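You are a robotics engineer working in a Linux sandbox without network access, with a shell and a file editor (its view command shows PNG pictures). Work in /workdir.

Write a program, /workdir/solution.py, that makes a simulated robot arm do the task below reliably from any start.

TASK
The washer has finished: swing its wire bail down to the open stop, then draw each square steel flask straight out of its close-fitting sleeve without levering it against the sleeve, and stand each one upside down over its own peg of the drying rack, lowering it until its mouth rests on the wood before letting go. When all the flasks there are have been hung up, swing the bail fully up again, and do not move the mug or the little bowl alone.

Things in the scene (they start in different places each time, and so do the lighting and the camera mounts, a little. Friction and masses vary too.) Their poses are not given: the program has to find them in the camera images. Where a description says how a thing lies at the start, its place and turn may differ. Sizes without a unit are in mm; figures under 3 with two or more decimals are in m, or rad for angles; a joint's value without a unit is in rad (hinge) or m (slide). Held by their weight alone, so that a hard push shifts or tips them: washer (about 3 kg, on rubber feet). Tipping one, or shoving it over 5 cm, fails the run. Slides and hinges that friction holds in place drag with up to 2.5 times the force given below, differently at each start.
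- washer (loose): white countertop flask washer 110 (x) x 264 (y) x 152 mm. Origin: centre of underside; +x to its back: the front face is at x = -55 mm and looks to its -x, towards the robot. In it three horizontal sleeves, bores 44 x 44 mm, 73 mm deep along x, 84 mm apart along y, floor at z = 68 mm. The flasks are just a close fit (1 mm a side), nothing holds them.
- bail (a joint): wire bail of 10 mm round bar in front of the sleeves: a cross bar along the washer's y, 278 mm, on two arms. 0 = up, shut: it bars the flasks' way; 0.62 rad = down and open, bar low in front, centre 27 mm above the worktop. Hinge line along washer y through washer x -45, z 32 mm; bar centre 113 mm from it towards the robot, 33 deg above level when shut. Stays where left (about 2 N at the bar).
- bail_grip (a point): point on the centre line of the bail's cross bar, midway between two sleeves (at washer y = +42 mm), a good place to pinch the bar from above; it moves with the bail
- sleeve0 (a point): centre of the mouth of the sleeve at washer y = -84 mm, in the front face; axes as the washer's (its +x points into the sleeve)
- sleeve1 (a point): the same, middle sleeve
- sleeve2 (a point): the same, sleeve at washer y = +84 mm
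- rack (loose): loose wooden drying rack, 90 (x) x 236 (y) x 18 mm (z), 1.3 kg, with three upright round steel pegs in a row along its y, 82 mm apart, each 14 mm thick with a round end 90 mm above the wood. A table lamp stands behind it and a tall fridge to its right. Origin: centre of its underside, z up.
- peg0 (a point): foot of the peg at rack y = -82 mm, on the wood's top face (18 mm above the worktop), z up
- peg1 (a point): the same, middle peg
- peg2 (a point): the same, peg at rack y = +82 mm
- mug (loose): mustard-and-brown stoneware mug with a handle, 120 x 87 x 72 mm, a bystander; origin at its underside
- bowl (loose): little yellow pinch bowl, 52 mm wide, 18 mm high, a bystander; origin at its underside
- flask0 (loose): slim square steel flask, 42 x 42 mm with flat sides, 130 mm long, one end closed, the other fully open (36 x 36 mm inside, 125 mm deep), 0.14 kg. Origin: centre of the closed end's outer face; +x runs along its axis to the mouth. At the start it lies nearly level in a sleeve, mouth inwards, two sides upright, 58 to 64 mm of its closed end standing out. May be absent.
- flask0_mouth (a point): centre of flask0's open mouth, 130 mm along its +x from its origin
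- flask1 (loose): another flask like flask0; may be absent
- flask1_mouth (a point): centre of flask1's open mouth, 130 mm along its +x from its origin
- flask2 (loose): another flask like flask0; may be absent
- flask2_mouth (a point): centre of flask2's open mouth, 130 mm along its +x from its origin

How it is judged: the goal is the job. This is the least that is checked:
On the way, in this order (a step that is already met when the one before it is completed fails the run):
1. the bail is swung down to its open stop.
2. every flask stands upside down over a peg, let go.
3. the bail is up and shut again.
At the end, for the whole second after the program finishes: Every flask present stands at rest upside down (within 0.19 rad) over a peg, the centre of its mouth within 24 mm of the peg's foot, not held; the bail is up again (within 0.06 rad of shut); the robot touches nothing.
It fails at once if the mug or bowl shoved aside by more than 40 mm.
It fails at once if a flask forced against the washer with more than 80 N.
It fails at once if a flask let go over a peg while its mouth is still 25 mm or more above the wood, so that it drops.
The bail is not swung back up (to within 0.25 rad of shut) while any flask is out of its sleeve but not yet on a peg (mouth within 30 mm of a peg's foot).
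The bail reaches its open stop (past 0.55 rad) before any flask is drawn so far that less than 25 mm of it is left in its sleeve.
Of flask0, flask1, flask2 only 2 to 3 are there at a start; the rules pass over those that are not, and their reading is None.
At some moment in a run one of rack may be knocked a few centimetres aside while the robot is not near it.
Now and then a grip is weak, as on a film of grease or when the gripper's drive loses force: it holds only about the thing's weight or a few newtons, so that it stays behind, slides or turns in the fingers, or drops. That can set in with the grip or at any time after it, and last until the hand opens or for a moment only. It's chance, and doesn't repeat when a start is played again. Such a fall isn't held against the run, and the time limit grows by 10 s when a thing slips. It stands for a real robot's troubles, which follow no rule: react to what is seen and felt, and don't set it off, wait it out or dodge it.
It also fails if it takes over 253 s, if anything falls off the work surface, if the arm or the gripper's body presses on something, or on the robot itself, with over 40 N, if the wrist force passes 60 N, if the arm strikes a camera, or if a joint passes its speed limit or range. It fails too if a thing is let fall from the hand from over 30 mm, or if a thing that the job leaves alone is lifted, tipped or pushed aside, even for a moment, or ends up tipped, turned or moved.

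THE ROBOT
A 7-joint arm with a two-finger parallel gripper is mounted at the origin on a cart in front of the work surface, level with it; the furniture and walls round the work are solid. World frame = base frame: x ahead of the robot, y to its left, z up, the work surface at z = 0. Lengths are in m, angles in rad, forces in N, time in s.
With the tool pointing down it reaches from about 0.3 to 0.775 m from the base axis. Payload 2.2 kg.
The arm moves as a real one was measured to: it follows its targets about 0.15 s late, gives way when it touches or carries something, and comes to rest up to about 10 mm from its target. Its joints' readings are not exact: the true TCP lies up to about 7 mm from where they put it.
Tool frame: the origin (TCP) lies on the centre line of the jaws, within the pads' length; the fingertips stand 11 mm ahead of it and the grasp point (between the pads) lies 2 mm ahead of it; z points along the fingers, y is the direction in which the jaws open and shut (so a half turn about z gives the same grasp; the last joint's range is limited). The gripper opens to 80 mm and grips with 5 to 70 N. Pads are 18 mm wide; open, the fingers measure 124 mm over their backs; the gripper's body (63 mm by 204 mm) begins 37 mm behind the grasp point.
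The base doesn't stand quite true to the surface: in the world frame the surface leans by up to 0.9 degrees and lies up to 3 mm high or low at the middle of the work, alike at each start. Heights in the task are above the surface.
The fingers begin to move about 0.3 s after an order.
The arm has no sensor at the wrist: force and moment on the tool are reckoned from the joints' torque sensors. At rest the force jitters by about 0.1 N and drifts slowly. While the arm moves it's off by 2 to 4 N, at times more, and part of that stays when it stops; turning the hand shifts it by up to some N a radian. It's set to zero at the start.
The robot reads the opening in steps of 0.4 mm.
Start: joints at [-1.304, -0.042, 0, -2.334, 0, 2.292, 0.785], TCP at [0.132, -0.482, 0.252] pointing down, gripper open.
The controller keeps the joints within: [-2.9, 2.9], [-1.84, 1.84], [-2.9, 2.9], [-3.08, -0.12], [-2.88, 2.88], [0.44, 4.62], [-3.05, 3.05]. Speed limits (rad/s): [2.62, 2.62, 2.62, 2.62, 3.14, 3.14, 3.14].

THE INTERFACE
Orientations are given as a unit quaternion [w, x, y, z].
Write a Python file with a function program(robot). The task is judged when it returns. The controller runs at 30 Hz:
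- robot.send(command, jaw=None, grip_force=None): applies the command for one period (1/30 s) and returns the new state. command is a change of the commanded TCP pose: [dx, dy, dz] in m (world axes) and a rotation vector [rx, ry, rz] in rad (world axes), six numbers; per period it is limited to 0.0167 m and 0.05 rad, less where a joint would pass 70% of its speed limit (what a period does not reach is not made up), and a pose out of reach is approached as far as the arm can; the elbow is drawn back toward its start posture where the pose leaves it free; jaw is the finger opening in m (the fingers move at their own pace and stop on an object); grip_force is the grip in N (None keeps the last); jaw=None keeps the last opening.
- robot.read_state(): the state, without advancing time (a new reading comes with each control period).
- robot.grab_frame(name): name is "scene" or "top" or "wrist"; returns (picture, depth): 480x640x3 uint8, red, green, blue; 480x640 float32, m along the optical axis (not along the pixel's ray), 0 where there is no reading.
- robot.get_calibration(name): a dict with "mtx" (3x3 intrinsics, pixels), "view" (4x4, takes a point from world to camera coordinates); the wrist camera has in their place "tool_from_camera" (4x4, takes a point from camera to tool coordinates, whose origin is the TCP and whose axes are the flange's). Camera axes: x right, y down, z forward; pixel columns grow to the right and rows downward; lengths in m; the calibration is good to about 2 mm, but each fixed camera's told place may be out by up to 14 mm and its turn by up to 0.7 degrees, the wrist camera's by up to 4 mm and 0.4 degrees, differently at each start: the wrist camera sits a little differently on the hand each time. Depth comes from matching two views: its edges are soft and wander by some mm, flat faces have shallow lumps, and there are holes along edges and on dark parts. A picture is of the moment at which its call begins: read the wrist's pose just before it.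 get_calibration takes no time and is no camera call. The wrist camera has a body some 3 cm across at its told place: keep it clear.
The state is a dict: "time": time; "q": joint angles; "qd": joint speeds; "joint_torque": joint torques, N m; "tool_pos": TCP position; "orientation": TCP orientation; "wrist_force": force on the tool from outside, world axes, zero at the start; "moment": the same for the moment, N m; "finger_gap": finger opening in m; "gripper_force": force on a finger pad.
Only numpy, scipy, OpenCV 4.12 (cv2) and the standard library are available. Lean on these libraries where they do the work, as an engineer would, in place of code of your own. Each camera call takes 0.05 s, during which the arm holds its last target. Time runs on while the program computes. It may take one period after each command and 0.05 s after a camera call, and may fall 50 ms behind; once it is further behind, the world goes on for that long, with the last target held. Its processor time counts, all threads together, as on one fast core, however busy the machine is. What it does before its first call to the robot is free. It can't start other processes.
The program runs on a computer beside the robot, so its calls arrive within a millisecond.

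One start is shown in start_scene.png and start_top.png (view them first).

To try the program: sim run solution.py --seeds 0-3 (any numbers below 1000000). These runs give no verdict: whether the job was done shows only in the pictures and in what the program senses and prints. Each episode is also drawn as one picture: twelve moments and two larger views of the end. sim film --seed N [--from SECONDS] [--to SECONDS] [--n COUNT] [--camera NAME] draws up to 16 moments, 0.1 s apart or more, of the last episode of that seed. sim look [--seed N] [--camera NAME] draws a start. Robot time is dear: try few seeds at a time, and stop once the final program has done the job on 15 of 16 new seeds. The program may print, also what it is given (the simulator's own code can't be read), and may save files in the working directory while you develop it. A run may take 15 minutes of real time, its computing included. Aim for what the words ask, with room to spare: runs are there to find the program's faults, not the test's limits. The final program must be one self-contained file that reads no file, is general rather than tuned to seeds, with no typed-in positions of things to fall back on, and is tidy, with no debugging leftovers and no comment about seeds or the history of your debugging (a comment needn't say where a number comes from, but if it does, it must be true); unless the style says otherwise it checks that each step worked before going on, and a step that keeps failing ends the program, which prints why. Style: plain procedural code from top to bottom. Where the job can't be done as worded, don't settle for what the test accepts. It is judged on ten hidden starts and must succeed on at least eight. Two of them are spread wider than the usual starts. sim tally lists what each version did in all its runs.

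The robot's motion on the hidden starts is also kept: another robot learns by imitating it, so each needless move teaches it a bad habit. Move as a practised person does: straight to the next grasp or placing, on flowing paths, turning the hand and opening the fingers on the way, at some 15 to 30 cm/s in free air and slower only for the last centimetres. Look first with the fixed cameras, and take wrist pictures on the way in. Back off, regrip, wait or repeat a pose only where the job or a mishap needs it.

View /workdir/start_scene.png

View /workdir/start_top.png

```bash
cd /workdir; ls -la; sim --help; nproc; python3 -c "import numpy, scipy, cv2; print(numpy.__version__, scipy.__version__, cv2.__version__)"; python3 -c "import matplotlib"
```

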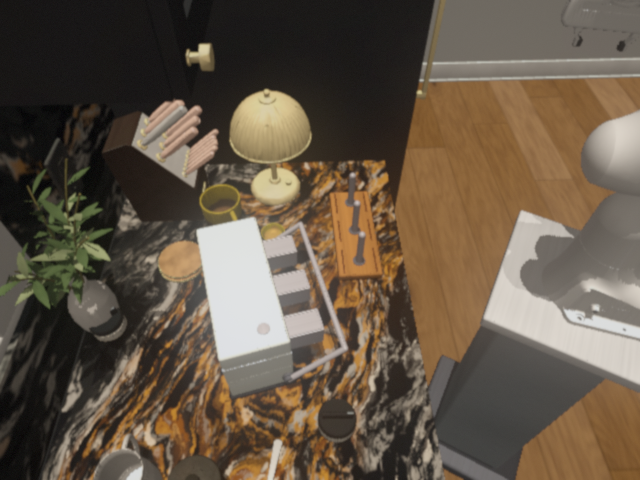

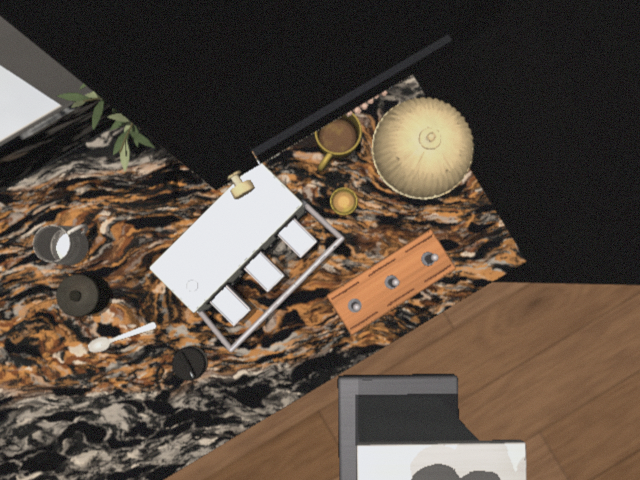

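```text
total 1000
drwxr-xr-x  3 agent agent   4096 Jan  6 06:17 .
drwxr-xr-x 23 root  root    4096 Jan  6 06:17 ..
drwxr-xr-x  2 agent agent   4096 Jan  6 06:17 pics
-rw-r--r--  1 agent agent 423064 Jan  1  1970 start_scene.png
-rw-r--r--  1 agent agent 585445 Jan  1  1970 start_top.png
usage: sim [-h] {run,look,film,tally} ...

positional arguments:
  {run,look,film,tally}

options:
  -h, --help            show this help message and exit
4
2.3.5 1.16.1 4.12.0
Traceback (most recent call last):
  File "<string>", line 1, in <module>
    import matplotlib
ModuleNotFoundError: No module named 'matplotlib'
```

```bash
cd /workdir; sim run --help; sim look --help; sim film --help; sim tally; ls pics
```

```text
usage: sim run [-h] [--seeds SEEDS] [--film] program

positional arguments:
  program

options:
  -h, --help     show this help message and exit
  --seeds SEEDS
  --film
usage: sim look [-h] [--seed SEED] [--camera CAMERA]

options:
  -h, --help       show this help message and exit
  --seed SEED
  --camera CAMERA
usage: sim film [-h] [--seed SEED] [--from START] [--to STOP] [--n N]
                [--camera CAMERA]

options:
  -h, --help       show this help message and exit
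  --seed SEED
  --from START
  --to STOP
  --n N
  --camera CAMERA
no runs yet
```

```bash
cd /workdir; mkdir -p dev data; cat > dev/cap.py <<'E'
import numpy as np, pickle, os, time
def program(robot):
    d={}
    d['state']=robot.read_state()
    for n in ('scene','top','wrist'):
        d[n]=robot.grab_frame(n); d[n+'_cal']=robot.get_calibration(n)
    for n in ('scene','top'):
        d[n+'2']=robot.grab_frame(n)
    k=0
    while os.path.exists(f'/workdir/data/cap{k}.pkl'): k+=1
    pickle.dump(d,open(f'/workdir/data/cap{k}.pkl','wb'))
    print(k,d['state'])
    for n in ('scene','top','wrist'): print(d[n+'_cal'])
E
time sim run dev/cap.py --seeds 0; ls data pics
```

```text
seed 0: ran (1.55 s)
  peaks (forces smoothed over 0.04 s; joint_speed as a share of its limit): {'wrist_N': 0.06, 'joint_speed': 0.0}
  printed:
    0 {'time': 0.0, 'q': array([-1.30413046e+00, -4.24272561e-02,  2.73244673e-04, -2.33625978e+00,
           -1.95183789e-07,  2.29231152e+00,  7.85457766e-01]), 'qd': array([-0.00235586, -0.0013793 , -0.00159289, -0.0007221 ,  0.00141656,
            0.00380492,  0.00012719]), 'joint_torque': array([ -0.4042215 , -26.89953918,  -0.44889662,  21.05249698,
             0.47366016,   2.37660539,   0.02712525]), 'tool_pos': array([ 0.1316824 , -0.48153603,  0.25166067]), 'orientation': array([-4.56727861e-04,  7.94896450e-01, -6.06744638e-01, -6.08106749e-04]), 'wrist_force': array([0., 0., 0.]), 'moment': array([-0.00209404, -0.0013545 , -0.00314977]), 'gripper_force': 0.0, 'finger_gap': 0.080546}
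    {'mtx': array([[468.43278841,   0.        , 312.41610126],
           [  0.        , 468.43278841, 237.19699113],
           [  0.        ,   0.        ,   1.        ]]), 'view': array([[-0.89658566, -0.44197407, -0.02816176,  0.52795665],
           [-0.32577583,  0.70127069, -0.63410529,  0.07807479],
           [ 0.30000711, -0.55935529, -0.77273371,  0.90900057],
           [ 0.        ,  0.        ,  0.        ,  1.        ]])}
    {'mtx': array([[743.2172861 ,   0.        , 326.76618389],
           [  0.        , 743.2172861 , 240.06144368],
           [  0.        ,   0.        ,   1.        ]]), 'view': array([[-3.00166034e-03, -9.99995442e-01, -3.25325745e-04,
             2.24219703e-01],
           [-9.97839259e-01,  3.01654044e-03, -6.56331750e-02,
             5.36805429e-01],
           [ 6.56338572e-02,  1.27614302e-04, -9.97843766e-01,
             1.36382017e+00],
           [ 0.00000000e+00,  0.00000000e+00,  0.00000000e+00,
             1.00000000e+00]])}
    {'mtx': array([[425.05892839,   0.        , 317.86766264],
           [  0.        , 425.05892839, 238.99829773],
           [  0.        ,   0.        ,   1.        ]]), 'tool_from_camera': array([[ 9.26257559e-04, -9.36389679e-01, -3.50960841e-01,
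             7.52616253e-02],
           [ 9.99999509e-01,  9.90534725e-04, -3.61689473e-06,
             2.90912766e-03],
           [ 3.51025723e-04, -3.50960666e-01,  9.36390137e-01,
            -8.16914983e-02],
           [ 0.00000000e+00,  0.00000000e+00,  0.00000000e+00,
             1.00000000e+00]])}
1 run
data:
cap0.pkl

pics:

real	0m20.135s
user	0m0.058s
sys	0m0.016s
```

```bash
cd /workdir; time sim run dev/cap.py --seeds 1-11 | grep -E "^seed|^    [0-9]+ " | cut -c1-40; ls data pics
```

```text
seed 1: ran (1.55 s)
    3 {'time': 0.0, 'q': array([-1.30409
seed 2: ran (1.55 s)
    2 {'time': 0.0, 'q': array([-1.30404
seed 3: ran (1.55 s)
    1 {'time': 0.0, 'q': array([-1.30407
seed 4: ran (1.55 s)
    4 {'time': 0.0, 'q': array([-1.30408
seed 5: ran (1.55 s)
    5 {'time': 0.0, 'q': array([-1.30407
seed 6: ran (1.55 s)
    7 {'time': 0.0, 'q': array([-1.30413
seed 7: ran (1.55 s)
    6 {'time': 0.0, 'q': array([-1.30412
seed 8: ran (1.55 s)
    8 {'time': 0.0, 'q': array([-1.30409
seed 9: ran (1.55 s)
    9 {'time': 0.0, 'q': array([-1.30404
seed 10: ran (1.55 s)
    10 {'time': 0.0, 'q': array([-1.3040
seed 11: ran (1.55 s)
    11 {'time': 0.0, 'q': array([-1.3040
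data:
cap0.pkl
cap1.pkl
cap10.pkl
cap11.pkl
cap2.pkl
cap3.pkl
cap4.pkl
cap5.pkl
cap6.pkl
cap7.pkl
cap8.pkl
cap9.pkl

pics:

real	0m54.735s
user	0m0.053s
sys	0m0.053s
```

```bash
cd /workdir; mv data/cap3.pkl data/t; mv data/cap1.pkl data/cap3.pkl; mv data/t data/cap1.pkl; mv data/cap7.pkl data/t; mv data/cap6.pkl data/cap7.pkl; mv data/t data/cap6.pkl
cat > dev/mont.py <<'E'
import pickle,cv2,numpy as np
D=[pickle.load(open(f'data/cap{k}.pkl','rb')) for k in range(12)]
for n in ('top','scene'):
    ims=[cv2.resize(d[n][0][...,::-1],(480,360),interpolation=cv2.INTER_AREA) for d in D]
    cv2.imwrite(f'pics/m_{n}.png',np.vstack([np.hstack(ims[i*4:i*4+4]) for i in range(3)]))
d=D[0]
rows=[]
for n in ('top','scene','wrist'):
    dep=d[n][1]; 
    v=dep[dep>0]; lo,hi=np.percentile(v,[2,80])
    c=cv2.applyColorMap(np.clip((dep-lo)/(hi-lo)*255,0,255).astype(np.uint8),cv2.COLORMAP_TURBO); c[dep==0]=0
    rows.append(np.hstack([d[n][0][...,::-1],c]))
cv2.imwrite('pics/d0.png',np.vstack(rows))
E
python3 dev/mont.py
```

View /workdir/pics/m_top.png

View /workdir/pics/m_scene.png

View /workdir/pics/d0.png

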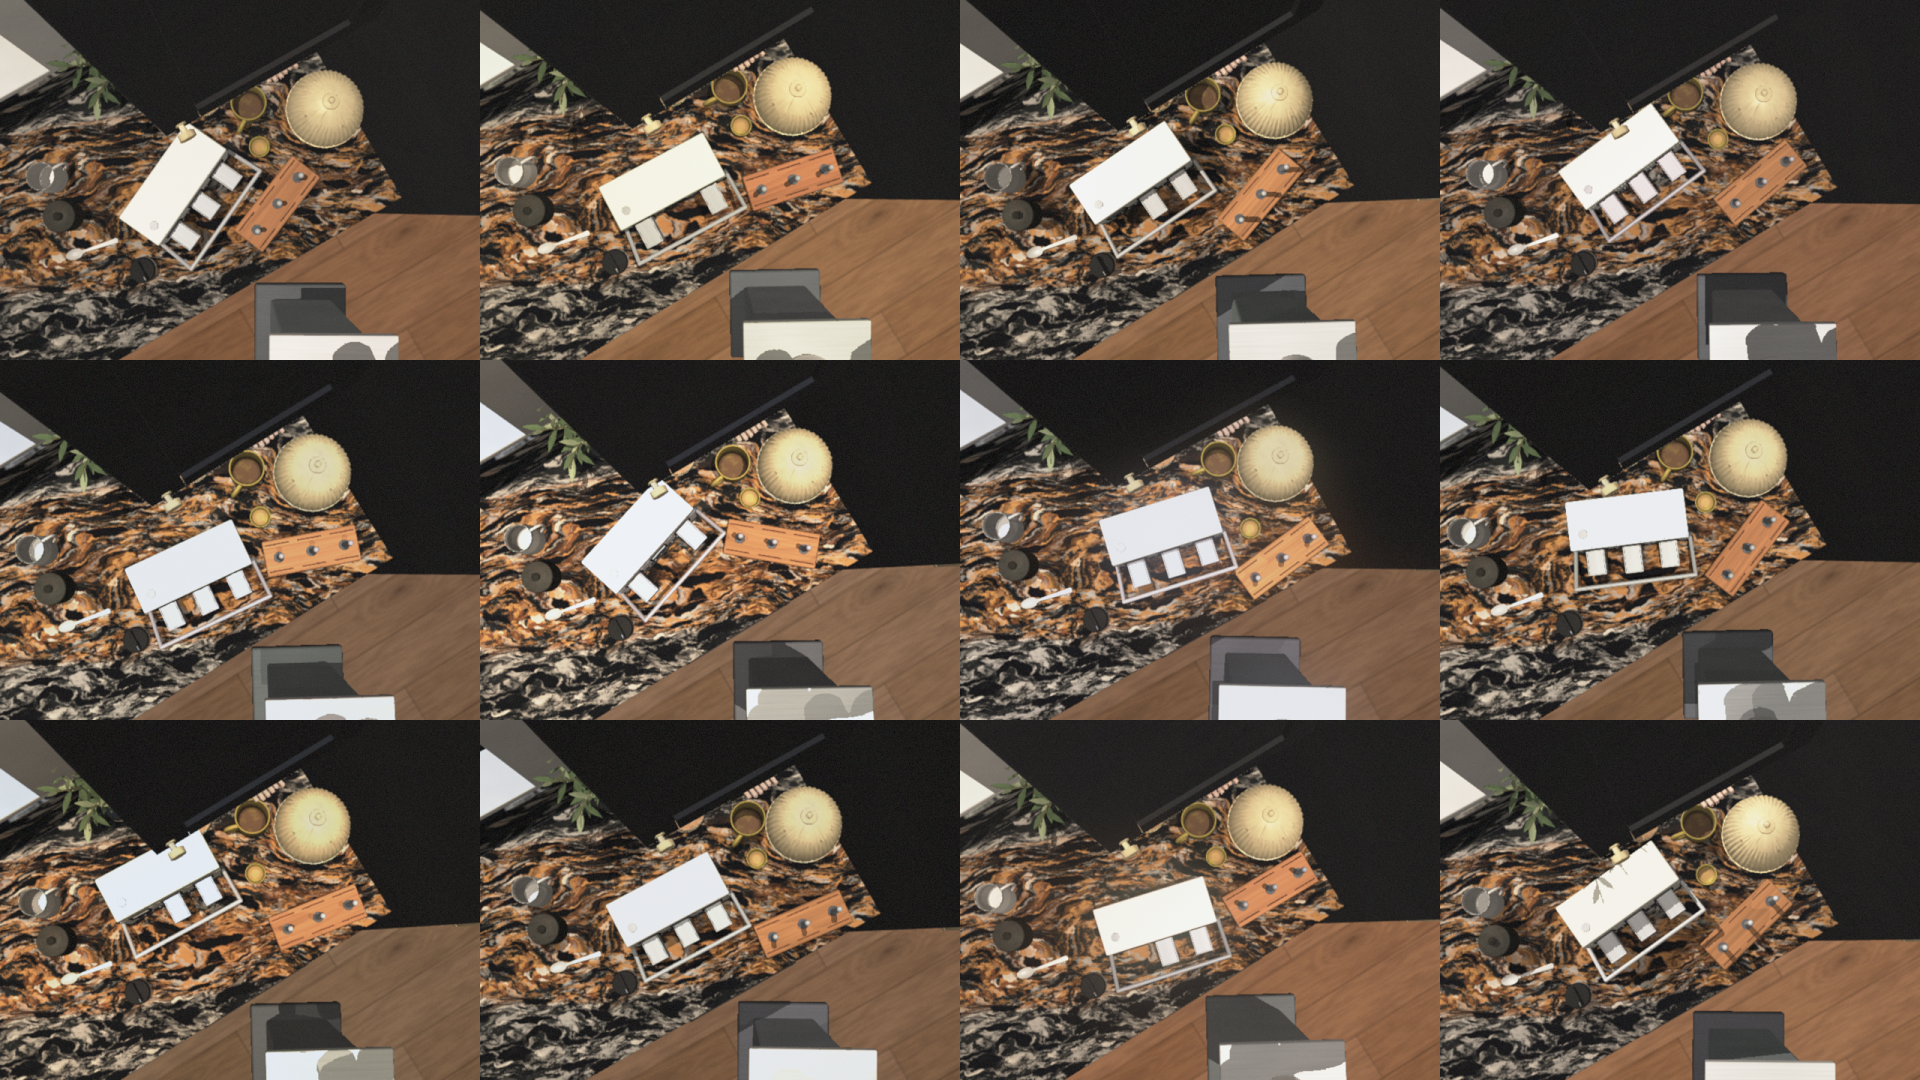

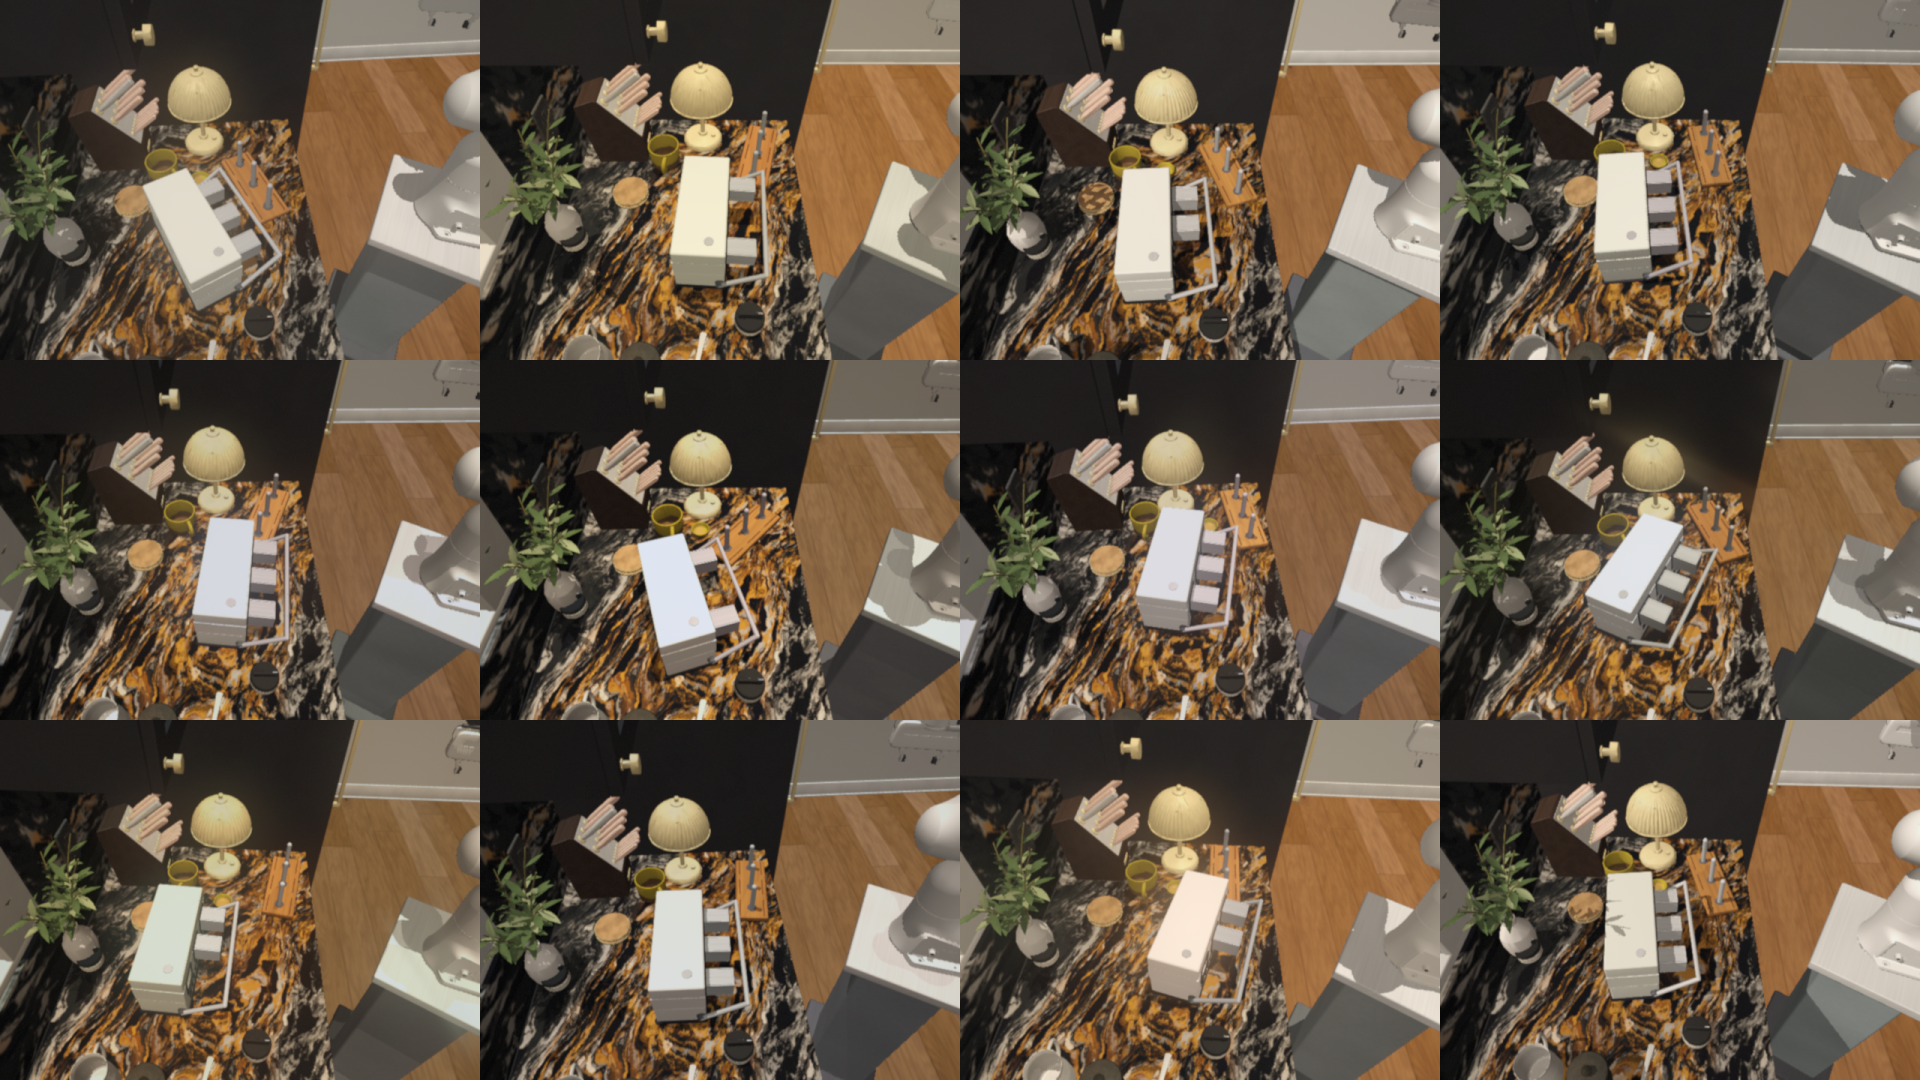

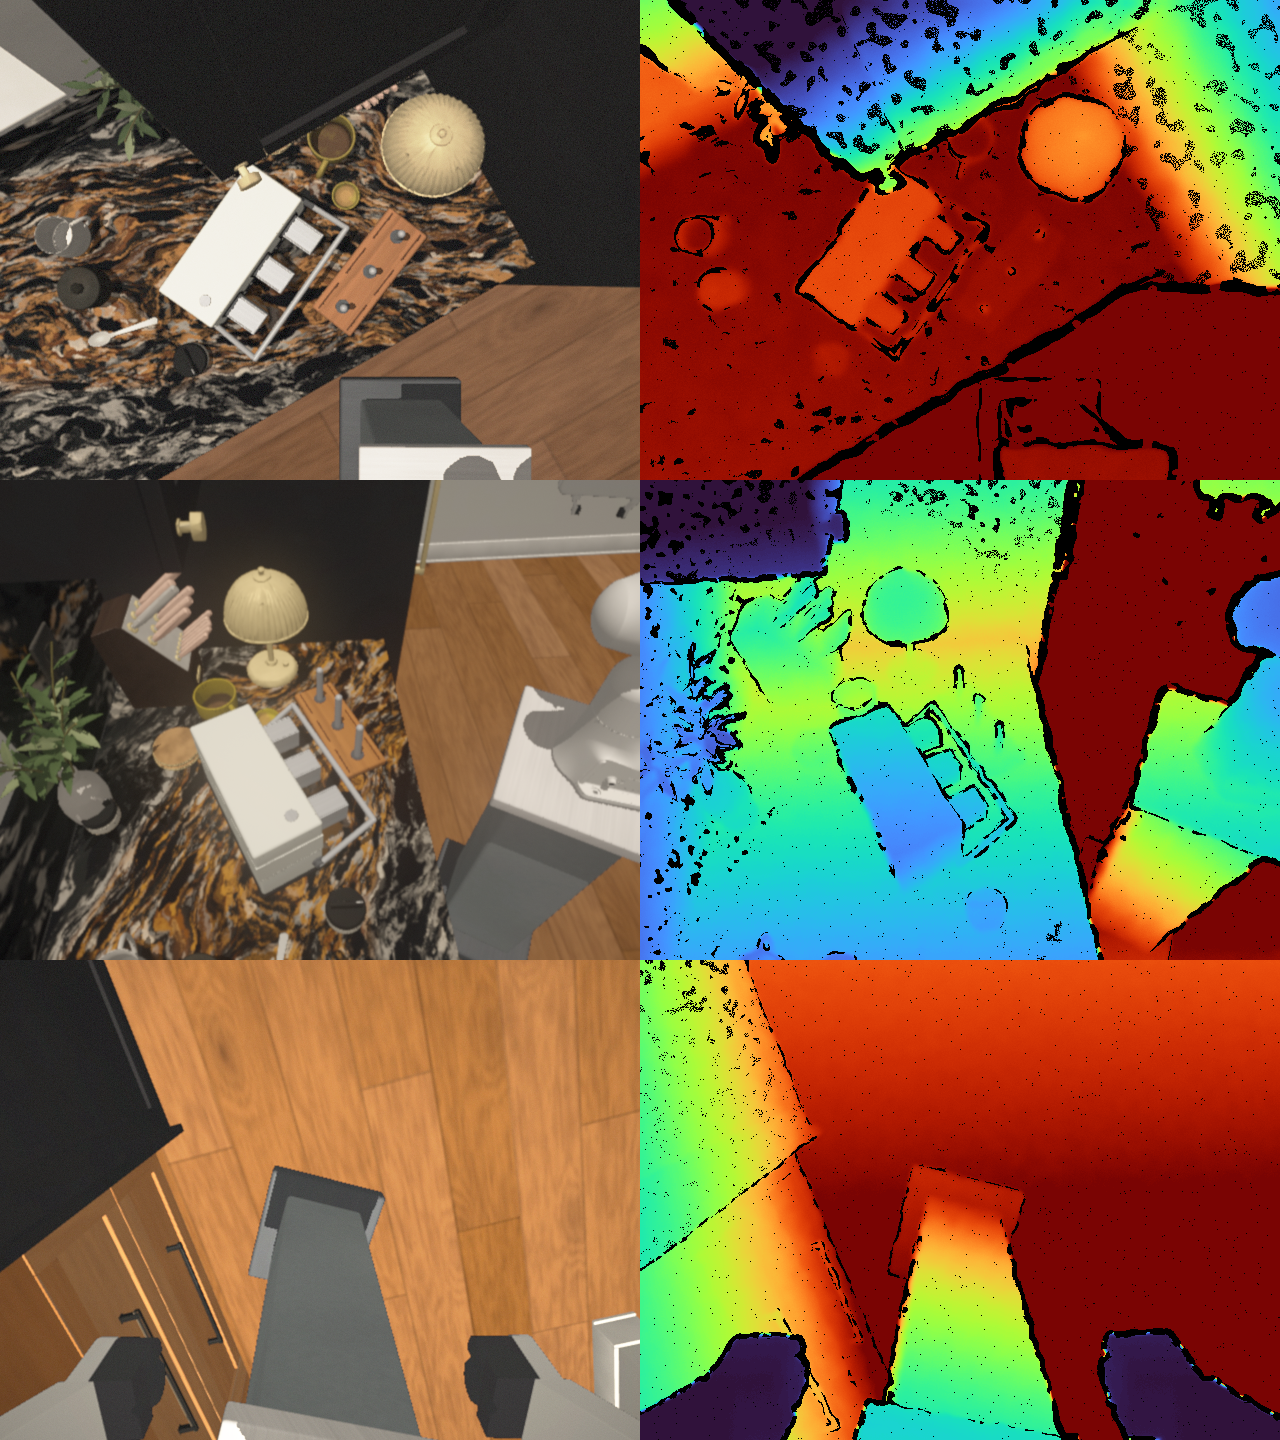

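```bash
cd /workdir; cat > dev/hm.py <<'E'
import pickle,cv2,numpy as np,sys
def cloud(dep,K,T):
    v,u=np.mgrid[:480,:640]
    P=np.stack([(u-K[0,2])/K[0,0]*dep,(v-K[1,2])/K[1,1]*dep,dep],-1)
    return P@T[:3,:3].T+T[:3,3]
if __name__=='__main__':
  d=pickle.load(open(f'data/cap{sys.argv[1]}.pkl','rb'))
  res=0.0015
  X0,X1,Y0,Y1=-0.2,1.1,-0.7,0.9
  H=np.full((int((X1-X0)/res),int((Y1-Y0)/res)),-1.); C=np.zeros(H.shape+(3,),np.uint8)
  for n in ('top','scene'):
    c=d[n+'_cal']; T=np.linalg.inv(c['view']); print(n,T[:3,3])
    P=cloud(d[n][1],c['mtx'],T)[d[n][1]>0]; col=d[n][0][d[n][1]>0]
    o=np.argsort(P[:,2]);P=P[o];col=col[o]
    i=((X1-P[:,0])/res).astype(int); j=((Y1-P[:,1])/res).astype(int)
    ok=(i>=0)&(i<H.shape[0])&(j>=0)&(j<H.shape[1])&(P[:,2]>-0.05)
    np.maximum.at(H,(i[ok],j[ok]),P[ok,2])
  H=cv2.dilate(H,np.ones((2,2)))
  im=cv2.applyColorMap(np.clip(H/0.6*255,0,255).astype(np.uint8),cv2.COLORMAP_TURBO); im[H<-.5]=0
  for x in np.arange(-0.2,1.1,.1):
    i=int((X1-x)/res); cv2.line(im,(0,i),(2000,i),(120,120,120),1); cv2.putText(im,f'{x:.1f}',(0,i),0,.5,(255,255,255))
  for y in np.arange(-0.7,.9,.1):
    j=int((Y1-y)/res); cv2.line(im,(j,0),(j,2000),(120,120,120),1); cv2.putText(im,f'{y:.1f}',(j,15),0,.5,(255,255,255))
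  cv2.imwrite('pics/hm.png',im)
E
python3 dev/hm.py 0
```

View /workdir/pics/hm.png

```text
top [0.44680578 0.22242534 1.39618464]
scene [0.2260866  0.68704587 0.76679121]
```

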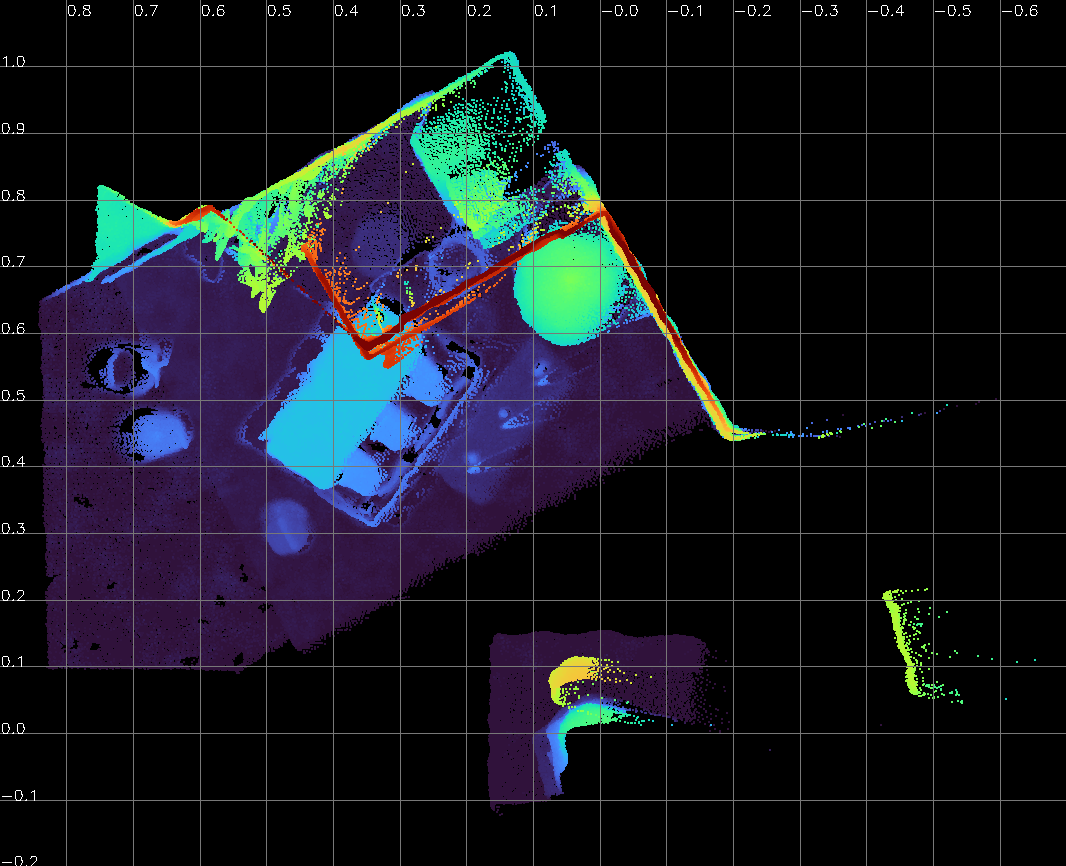

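```bash
cd /workdir; cat > dev/hm2.py <<'E'
import pickle,cv2,numpy as np,sys
from hm import cloud
rows=[]
for k in (0,5):
  d=pickle.load(open(f'data/cap{k}.pkl','rb'))
  for n,box in (('top',(150,130,490,385)),('scene',(150,130,490,385))):
    c=d[n+'_cal']; T=np.linalg.inv(c['view'])
    P=cloud(d[n][1],c['mtx'],T); ok=d[n][1]>0
    m=ok&(np.abs(P[...,2])<0.03)&(P[...,0]>0.2)
    for t in (0.02,0.01,0.005,0.004):
      A=np.c_[P[m][:,:2],np.ones(m.sum())]; co=np.linalg.lstsq(A,P[m][:,2],rcond=None)[0]
      h=P[...,2]-P[...,0]*co[0]-P[...,1]*co[1]-co[2]; m=ok&(np.abs(h)<t)&(P[...,0]>0.2)
    print(k,n,co,h[m].std())
    im=cv2.applyColorMap(np.clip((h+0.01)/0.06*255,0,255).astype(np.uint8),cv2.COLORMAP_TURBO); im[~ok]=0
    x0,y0,x1,y1=box
    rows.append(cv2.resize(np.hstack([d[n][0][y0:y1,x0:x1,::-1],im[y0:y1,x0:x1]]),None,fx=1.5,fy=1.5))
cv2.imwrite('pics/hm.png',np.vstack([np.hstack(rows[:2]),np.hstack(rows[2:])]))
E
python3 dev/hm2.py
```

View /workdir/pics/hm.png

```text
0 top [ 0.0131001   0.00172761 -0.00470467] 0.0021661631821002373
0 scene [ 0.00780198  0.00940147 -0.00296826] 0.0017508253593298791
5 top [ 0.01636896  0.00063507 -0.01737512] 0.002165966954948507
5 scene [ 0.01114547 -0.00412154 -0.00274511] 0.0017697721812522883
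```

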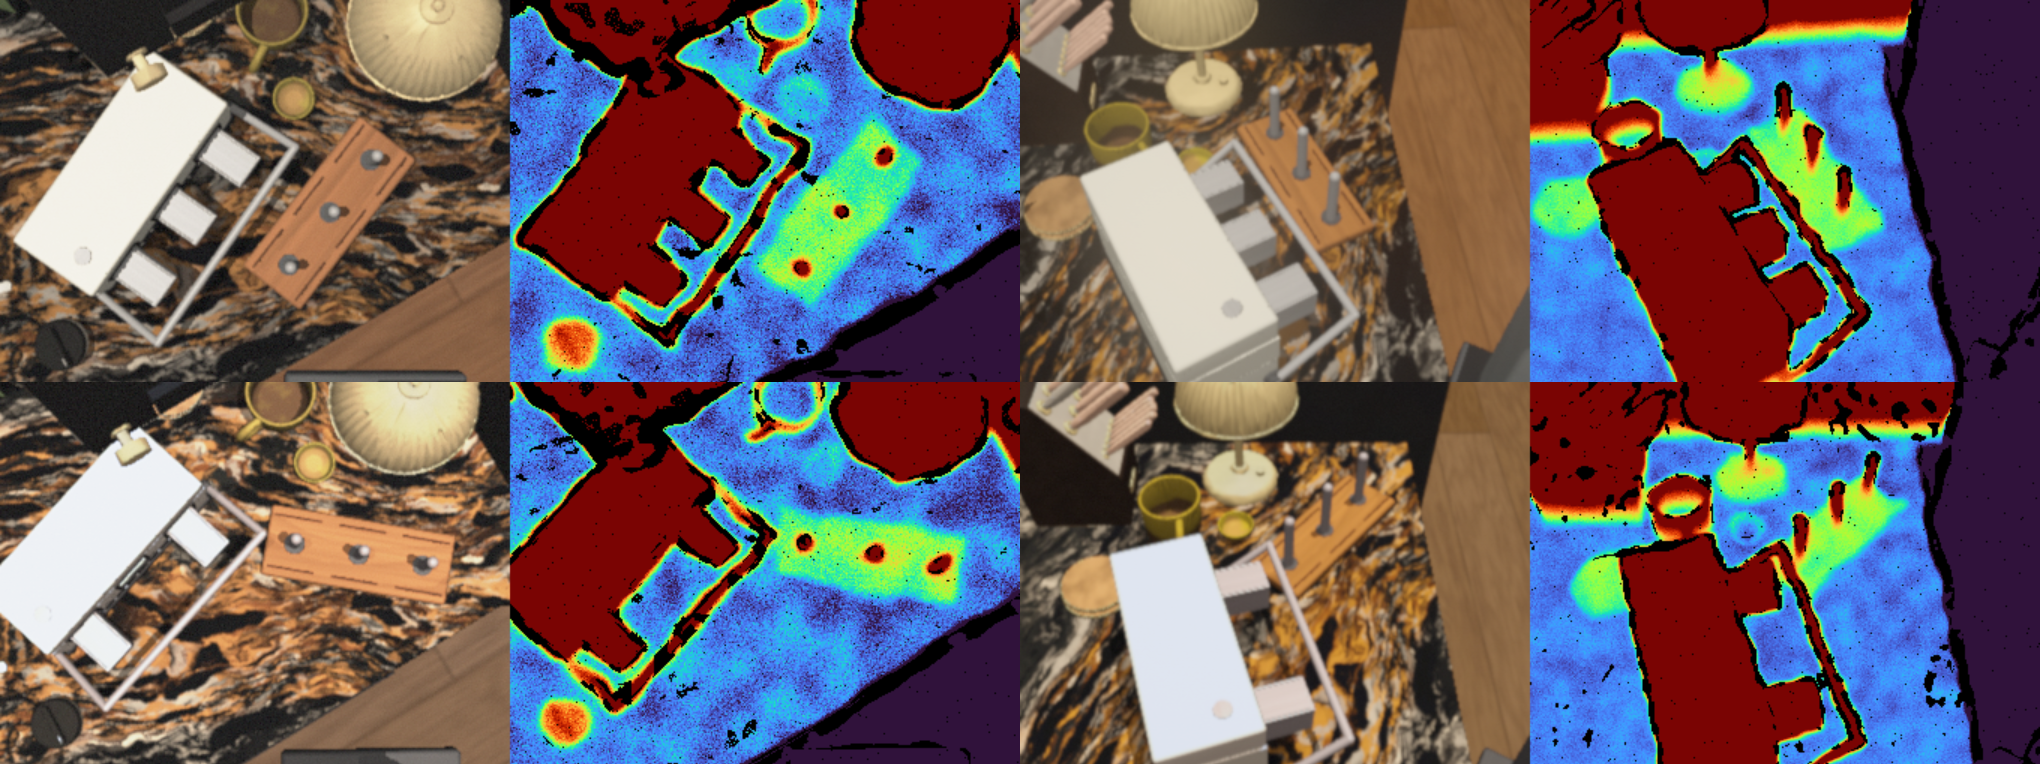

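```bash
cd /workdir; cat > dev/per.py <<'E'
import pickle,cv2,numpy as np,sys,time
from scipy.spatial.transform import Rotation as Rot
from scipy import ndimage, optimize
def cloud(dep,K,T):
    v,u=np.mgrid[:480,:640]
    P=np.stack([(u-K[0,2])/K[0,0]*dep,(v-K[1,2])/K[1,1]*dep,dep],-1)
    return P@T[:3,:3].T+T[:3,3]
def level(P):
    Q=P[(np.abs(P[:,2])<0.03)&(P[:,0]>0.2)][::7]
    A=np.c_[Q[:,:2],np.ones(len(Q))]; m=np.ones(len(Q),bool)
    for t in (0.012,0.008,0.005,0.004,0.004):
        co=np.linalg.lstsq(A[m],Q[m,2],rcond=None)[0]; m=np.abs(Q[:,2]-A@co)<t
    return co
RES=0.003
def hmap(P,co):
    h=P[:,2]-P[:,:2]@co[:2]-co[2]
    ij=np.round((P[:,:2]-[0.1,-0.3])/RES).astype(int)
    ok=(ij>=0).all(1)&(ij<[250,330]).all(1)&(h<0.2)&(h>-0.02)
    H=np.full((250,330),-1,np.float32); np.maximum.at(H,tuple(ij[ok].T),h[ok].astype(np.float32))
    return H
def match(S,size,rim):
    best=(-1e9,)
    n=int(np.hypot(*size)/2/RES+rim/RES)+1
    i,j=np.mgrid[-n:n+1,-n:n+1]*RES
    for a in np.radians(np.arange(-60,120,3)):
        x=i*np.cos(a)+j*np.sin(a); y=-i*np.sin(a)+j*np.cos(a)
        d=np.maximum(abs(x)-size[0]/2,abs(y)-size[1]/2)
        k=(np.clip(-d/RES,-1,1)*(d<rim)).astype(np.float32)
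        r=cv2.filter2D(S,-1,k,borderType=cv2.BORDER_CONSTANT); _,v,_,l=cv2.minMaxLoc(r)
        if v>best[0]: best=(v,l[1]*RES+0.1,l[0]*RES-0.3,a)
    return best
if __name__=='__main__':
  out=[]
  for k in range(12):
    d=pickle.load(open(f'data/cap{k}.pkl','rb'))
    for n in ('top','scene'):
      t=time.time()
      c=d[n+'_cal']; P=cloud(d[n][1],c['mtx'],np.linalg.inv(c['view']))[d[n][1]>0]
      co=level(P); H=hmap(P,co)
      S=np.where(H<-.5,0,np.where(abs(H-0.152)<0.015,1,-1)).astype(np.float32); w=match(S,(0.11,0.264),0.015)
      S=np.where(H<-.5,0,np.where(abs(H-0.02)<0.009,1,np.where(H<0.011,-1,0))).astype(np.float32); r=match(S,(0.09,0.236),0.015)
      R=np.array([[np.cos(w[3]),np.sin(w[3])],[-np.sin(w[3]),np.cos(w[3])]])
      pg=[R@(np.array(r[1:3])+s*0.082*np.array([-np.sin(r[3]),np.cos(r[3])])-w[1:3]) for s in (-1,0,1)]
      print(k,n[:3],'co',np.round(co*1e3),'W %d %.3f %.3f %.0f'%(*w[:3],np.degrees(w[3])),'R %d %.3f %.3f %.0f'%(*r[:3],np.degrees(r[3])),np.round(np.array(pg)*1e3).astype(int).tolist(),'%.2f'%(time.time()-t))
      if n=='top': out.append((w[1:],r[1:]))
  pickle.dump(out,open('data/layouts.pkl','wb'))
E
python3 dev/per.py
```

```text
0 top co [13.  2. -5.] W 3156 0.526 0.381 54 R 2725 0.478 0.144 51 [[-224, -182], [-220, -100], [-216, -19]] 0.75
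0 sce co [ 7. 10. -3.] W 3818 0.502 0.381 54 R 1967 0.460 0.144 54 [[-216, -187], [-216, -105], [-216, -23]] 0.69
1 top co [13.  9. -9.] W 3256 0.490 0.351 27 R 2715 0.493 0.051 15 [[-151, -349], [-134, -269], [-116, -188]] 0.71
1 sce co [ 17.   7. -24.] W 3504 0.505 0.342 27 R 1677 0.511 0.030 18 [[-149, -362], [-136, -281], [-123, -200]] 0.79
2 top co [17.  3.  1.] W 3575 0.538 0.375 33 R 2757 0.484 0.075 48 [[-187, -301], [-209, -222], [-230, -143]] 0.77
2 sce co [ 16.  11. -29.] W 3510 0.523 0.390 33 R 2209 0.469 0.081 48 [[-192, -309], [-214, -230], [-235, -151]] 0.71
3 top co [13. -9.  4.] W 3129 0.562 0.351 36 R 2508 0.505 0.015 39 [[-239, -320], [-244, -238], [-248, -156]] 0.70
3 sce co [ 18.  -3. -12.] W 3458 0.565 0.369 36 R 2070 0.508 0.030 39 [[-241, -323], [-245, -241], [-250, -159]] 0.72
4 top co [ 11.   2. -22.] W 3383 0.475 0.330 24 R 2700 0.502 0.039 9 [[-115, -356], [-94, -277], [-72, -198]] 0.70
4 sce co [ 9.  0. -5.] W 3430 0.475 0.330 24 R 1495 0.511 0.024 9 [[-113, -373], [-92, -294], [-70, -215]] 0.71
5 top co [ 16.   1. -17.] W 3159 0.535 0.405 48 R 2600 0.511 0.087 -9 [[-321, -240], [-252, -195], [-184, -150]] 0.72
5 sce co [10. -3. -3.] W 3559 0.535 0.411 48 R 1673 0.520 0.087 -12 [[-322, -247], [-251, -206], [-180, -165]] 0.71
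6 top co [17. -7. -2.] W 3415 0.532 0.291 18 R 2607 0.472 0.006 36 [[-120, -330], [-145, -253], [-170, -175]] 0.71
6 sce co [20.  2. -7.] W 3445 0.541 0.312 18 R 1805 0.484 0.018 36 [[-120, -340], [-145, -262], [-170, -184]] 0.70
7 top co [ 28.   1. -19.] W 3279 0.550 0.312 6 R 2759 0.493 0.033 51 [[-28, -329], [-86, -272], [-144, -214]] 0.82
7 sce co [  9.   4. -16.] W 3446 0.538 0.324 6 R 1902 0.472 0.033 51 [[-38, -340], [-96, -283], [-154, -225]] 0.70
8 top co [16. -0. -4.] W 2947 0.583 0.390 27 R 2672 0.481 0.012 21 [[-271, -372], [-262, -290], [-254, -209]] 0.78
8 sce co [22. -6. -4.] W 3538 0.589 0.399 27 R 2145 0.493 0.018 21 [[-267, -377], [-259, -296], [-250, -214]] 0.83
9 top co [ 17.  -1. -10.] W 3543 0.523 0.357 27 R 2642 0.475 0.033 24 [[-194, -349], [-190, -267], [-186, -185]] 0.80
9 sce co [ 18.  10. -17.] W 3493 0.499 0.363 27 R 1954 0.454 0.036 24 [[-193, -353], [-189, -271], [-184, -189]] 0.73
10 top co [ 14.   8. -13.] W 3424 0.475 0.306 18 R 2478 0.538 0.027 30 [[-9, -365], [-26, -285], [-43, -205]] 0.71
10 sce co [19.  7. -9.] W 3554 0.472 0.315 15 R 1321 0.538 0.027 27 [[6, -375], [-11, -295], [-28, -215]] 0.71
11 top co [ 6. -1.  1.] W 3293 0.532 0.357 36 R 2803 0.469 0.063 45 [[-211, -282], [-224, -201], [-237, -120]] 0.69
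11 sce co [11. -3. -9.] W 3497 0.535 0.363 36 R 2118 0.481 0.060 45 [[-209, -294], [-222, -213], [-235, -132]] 0.69
```

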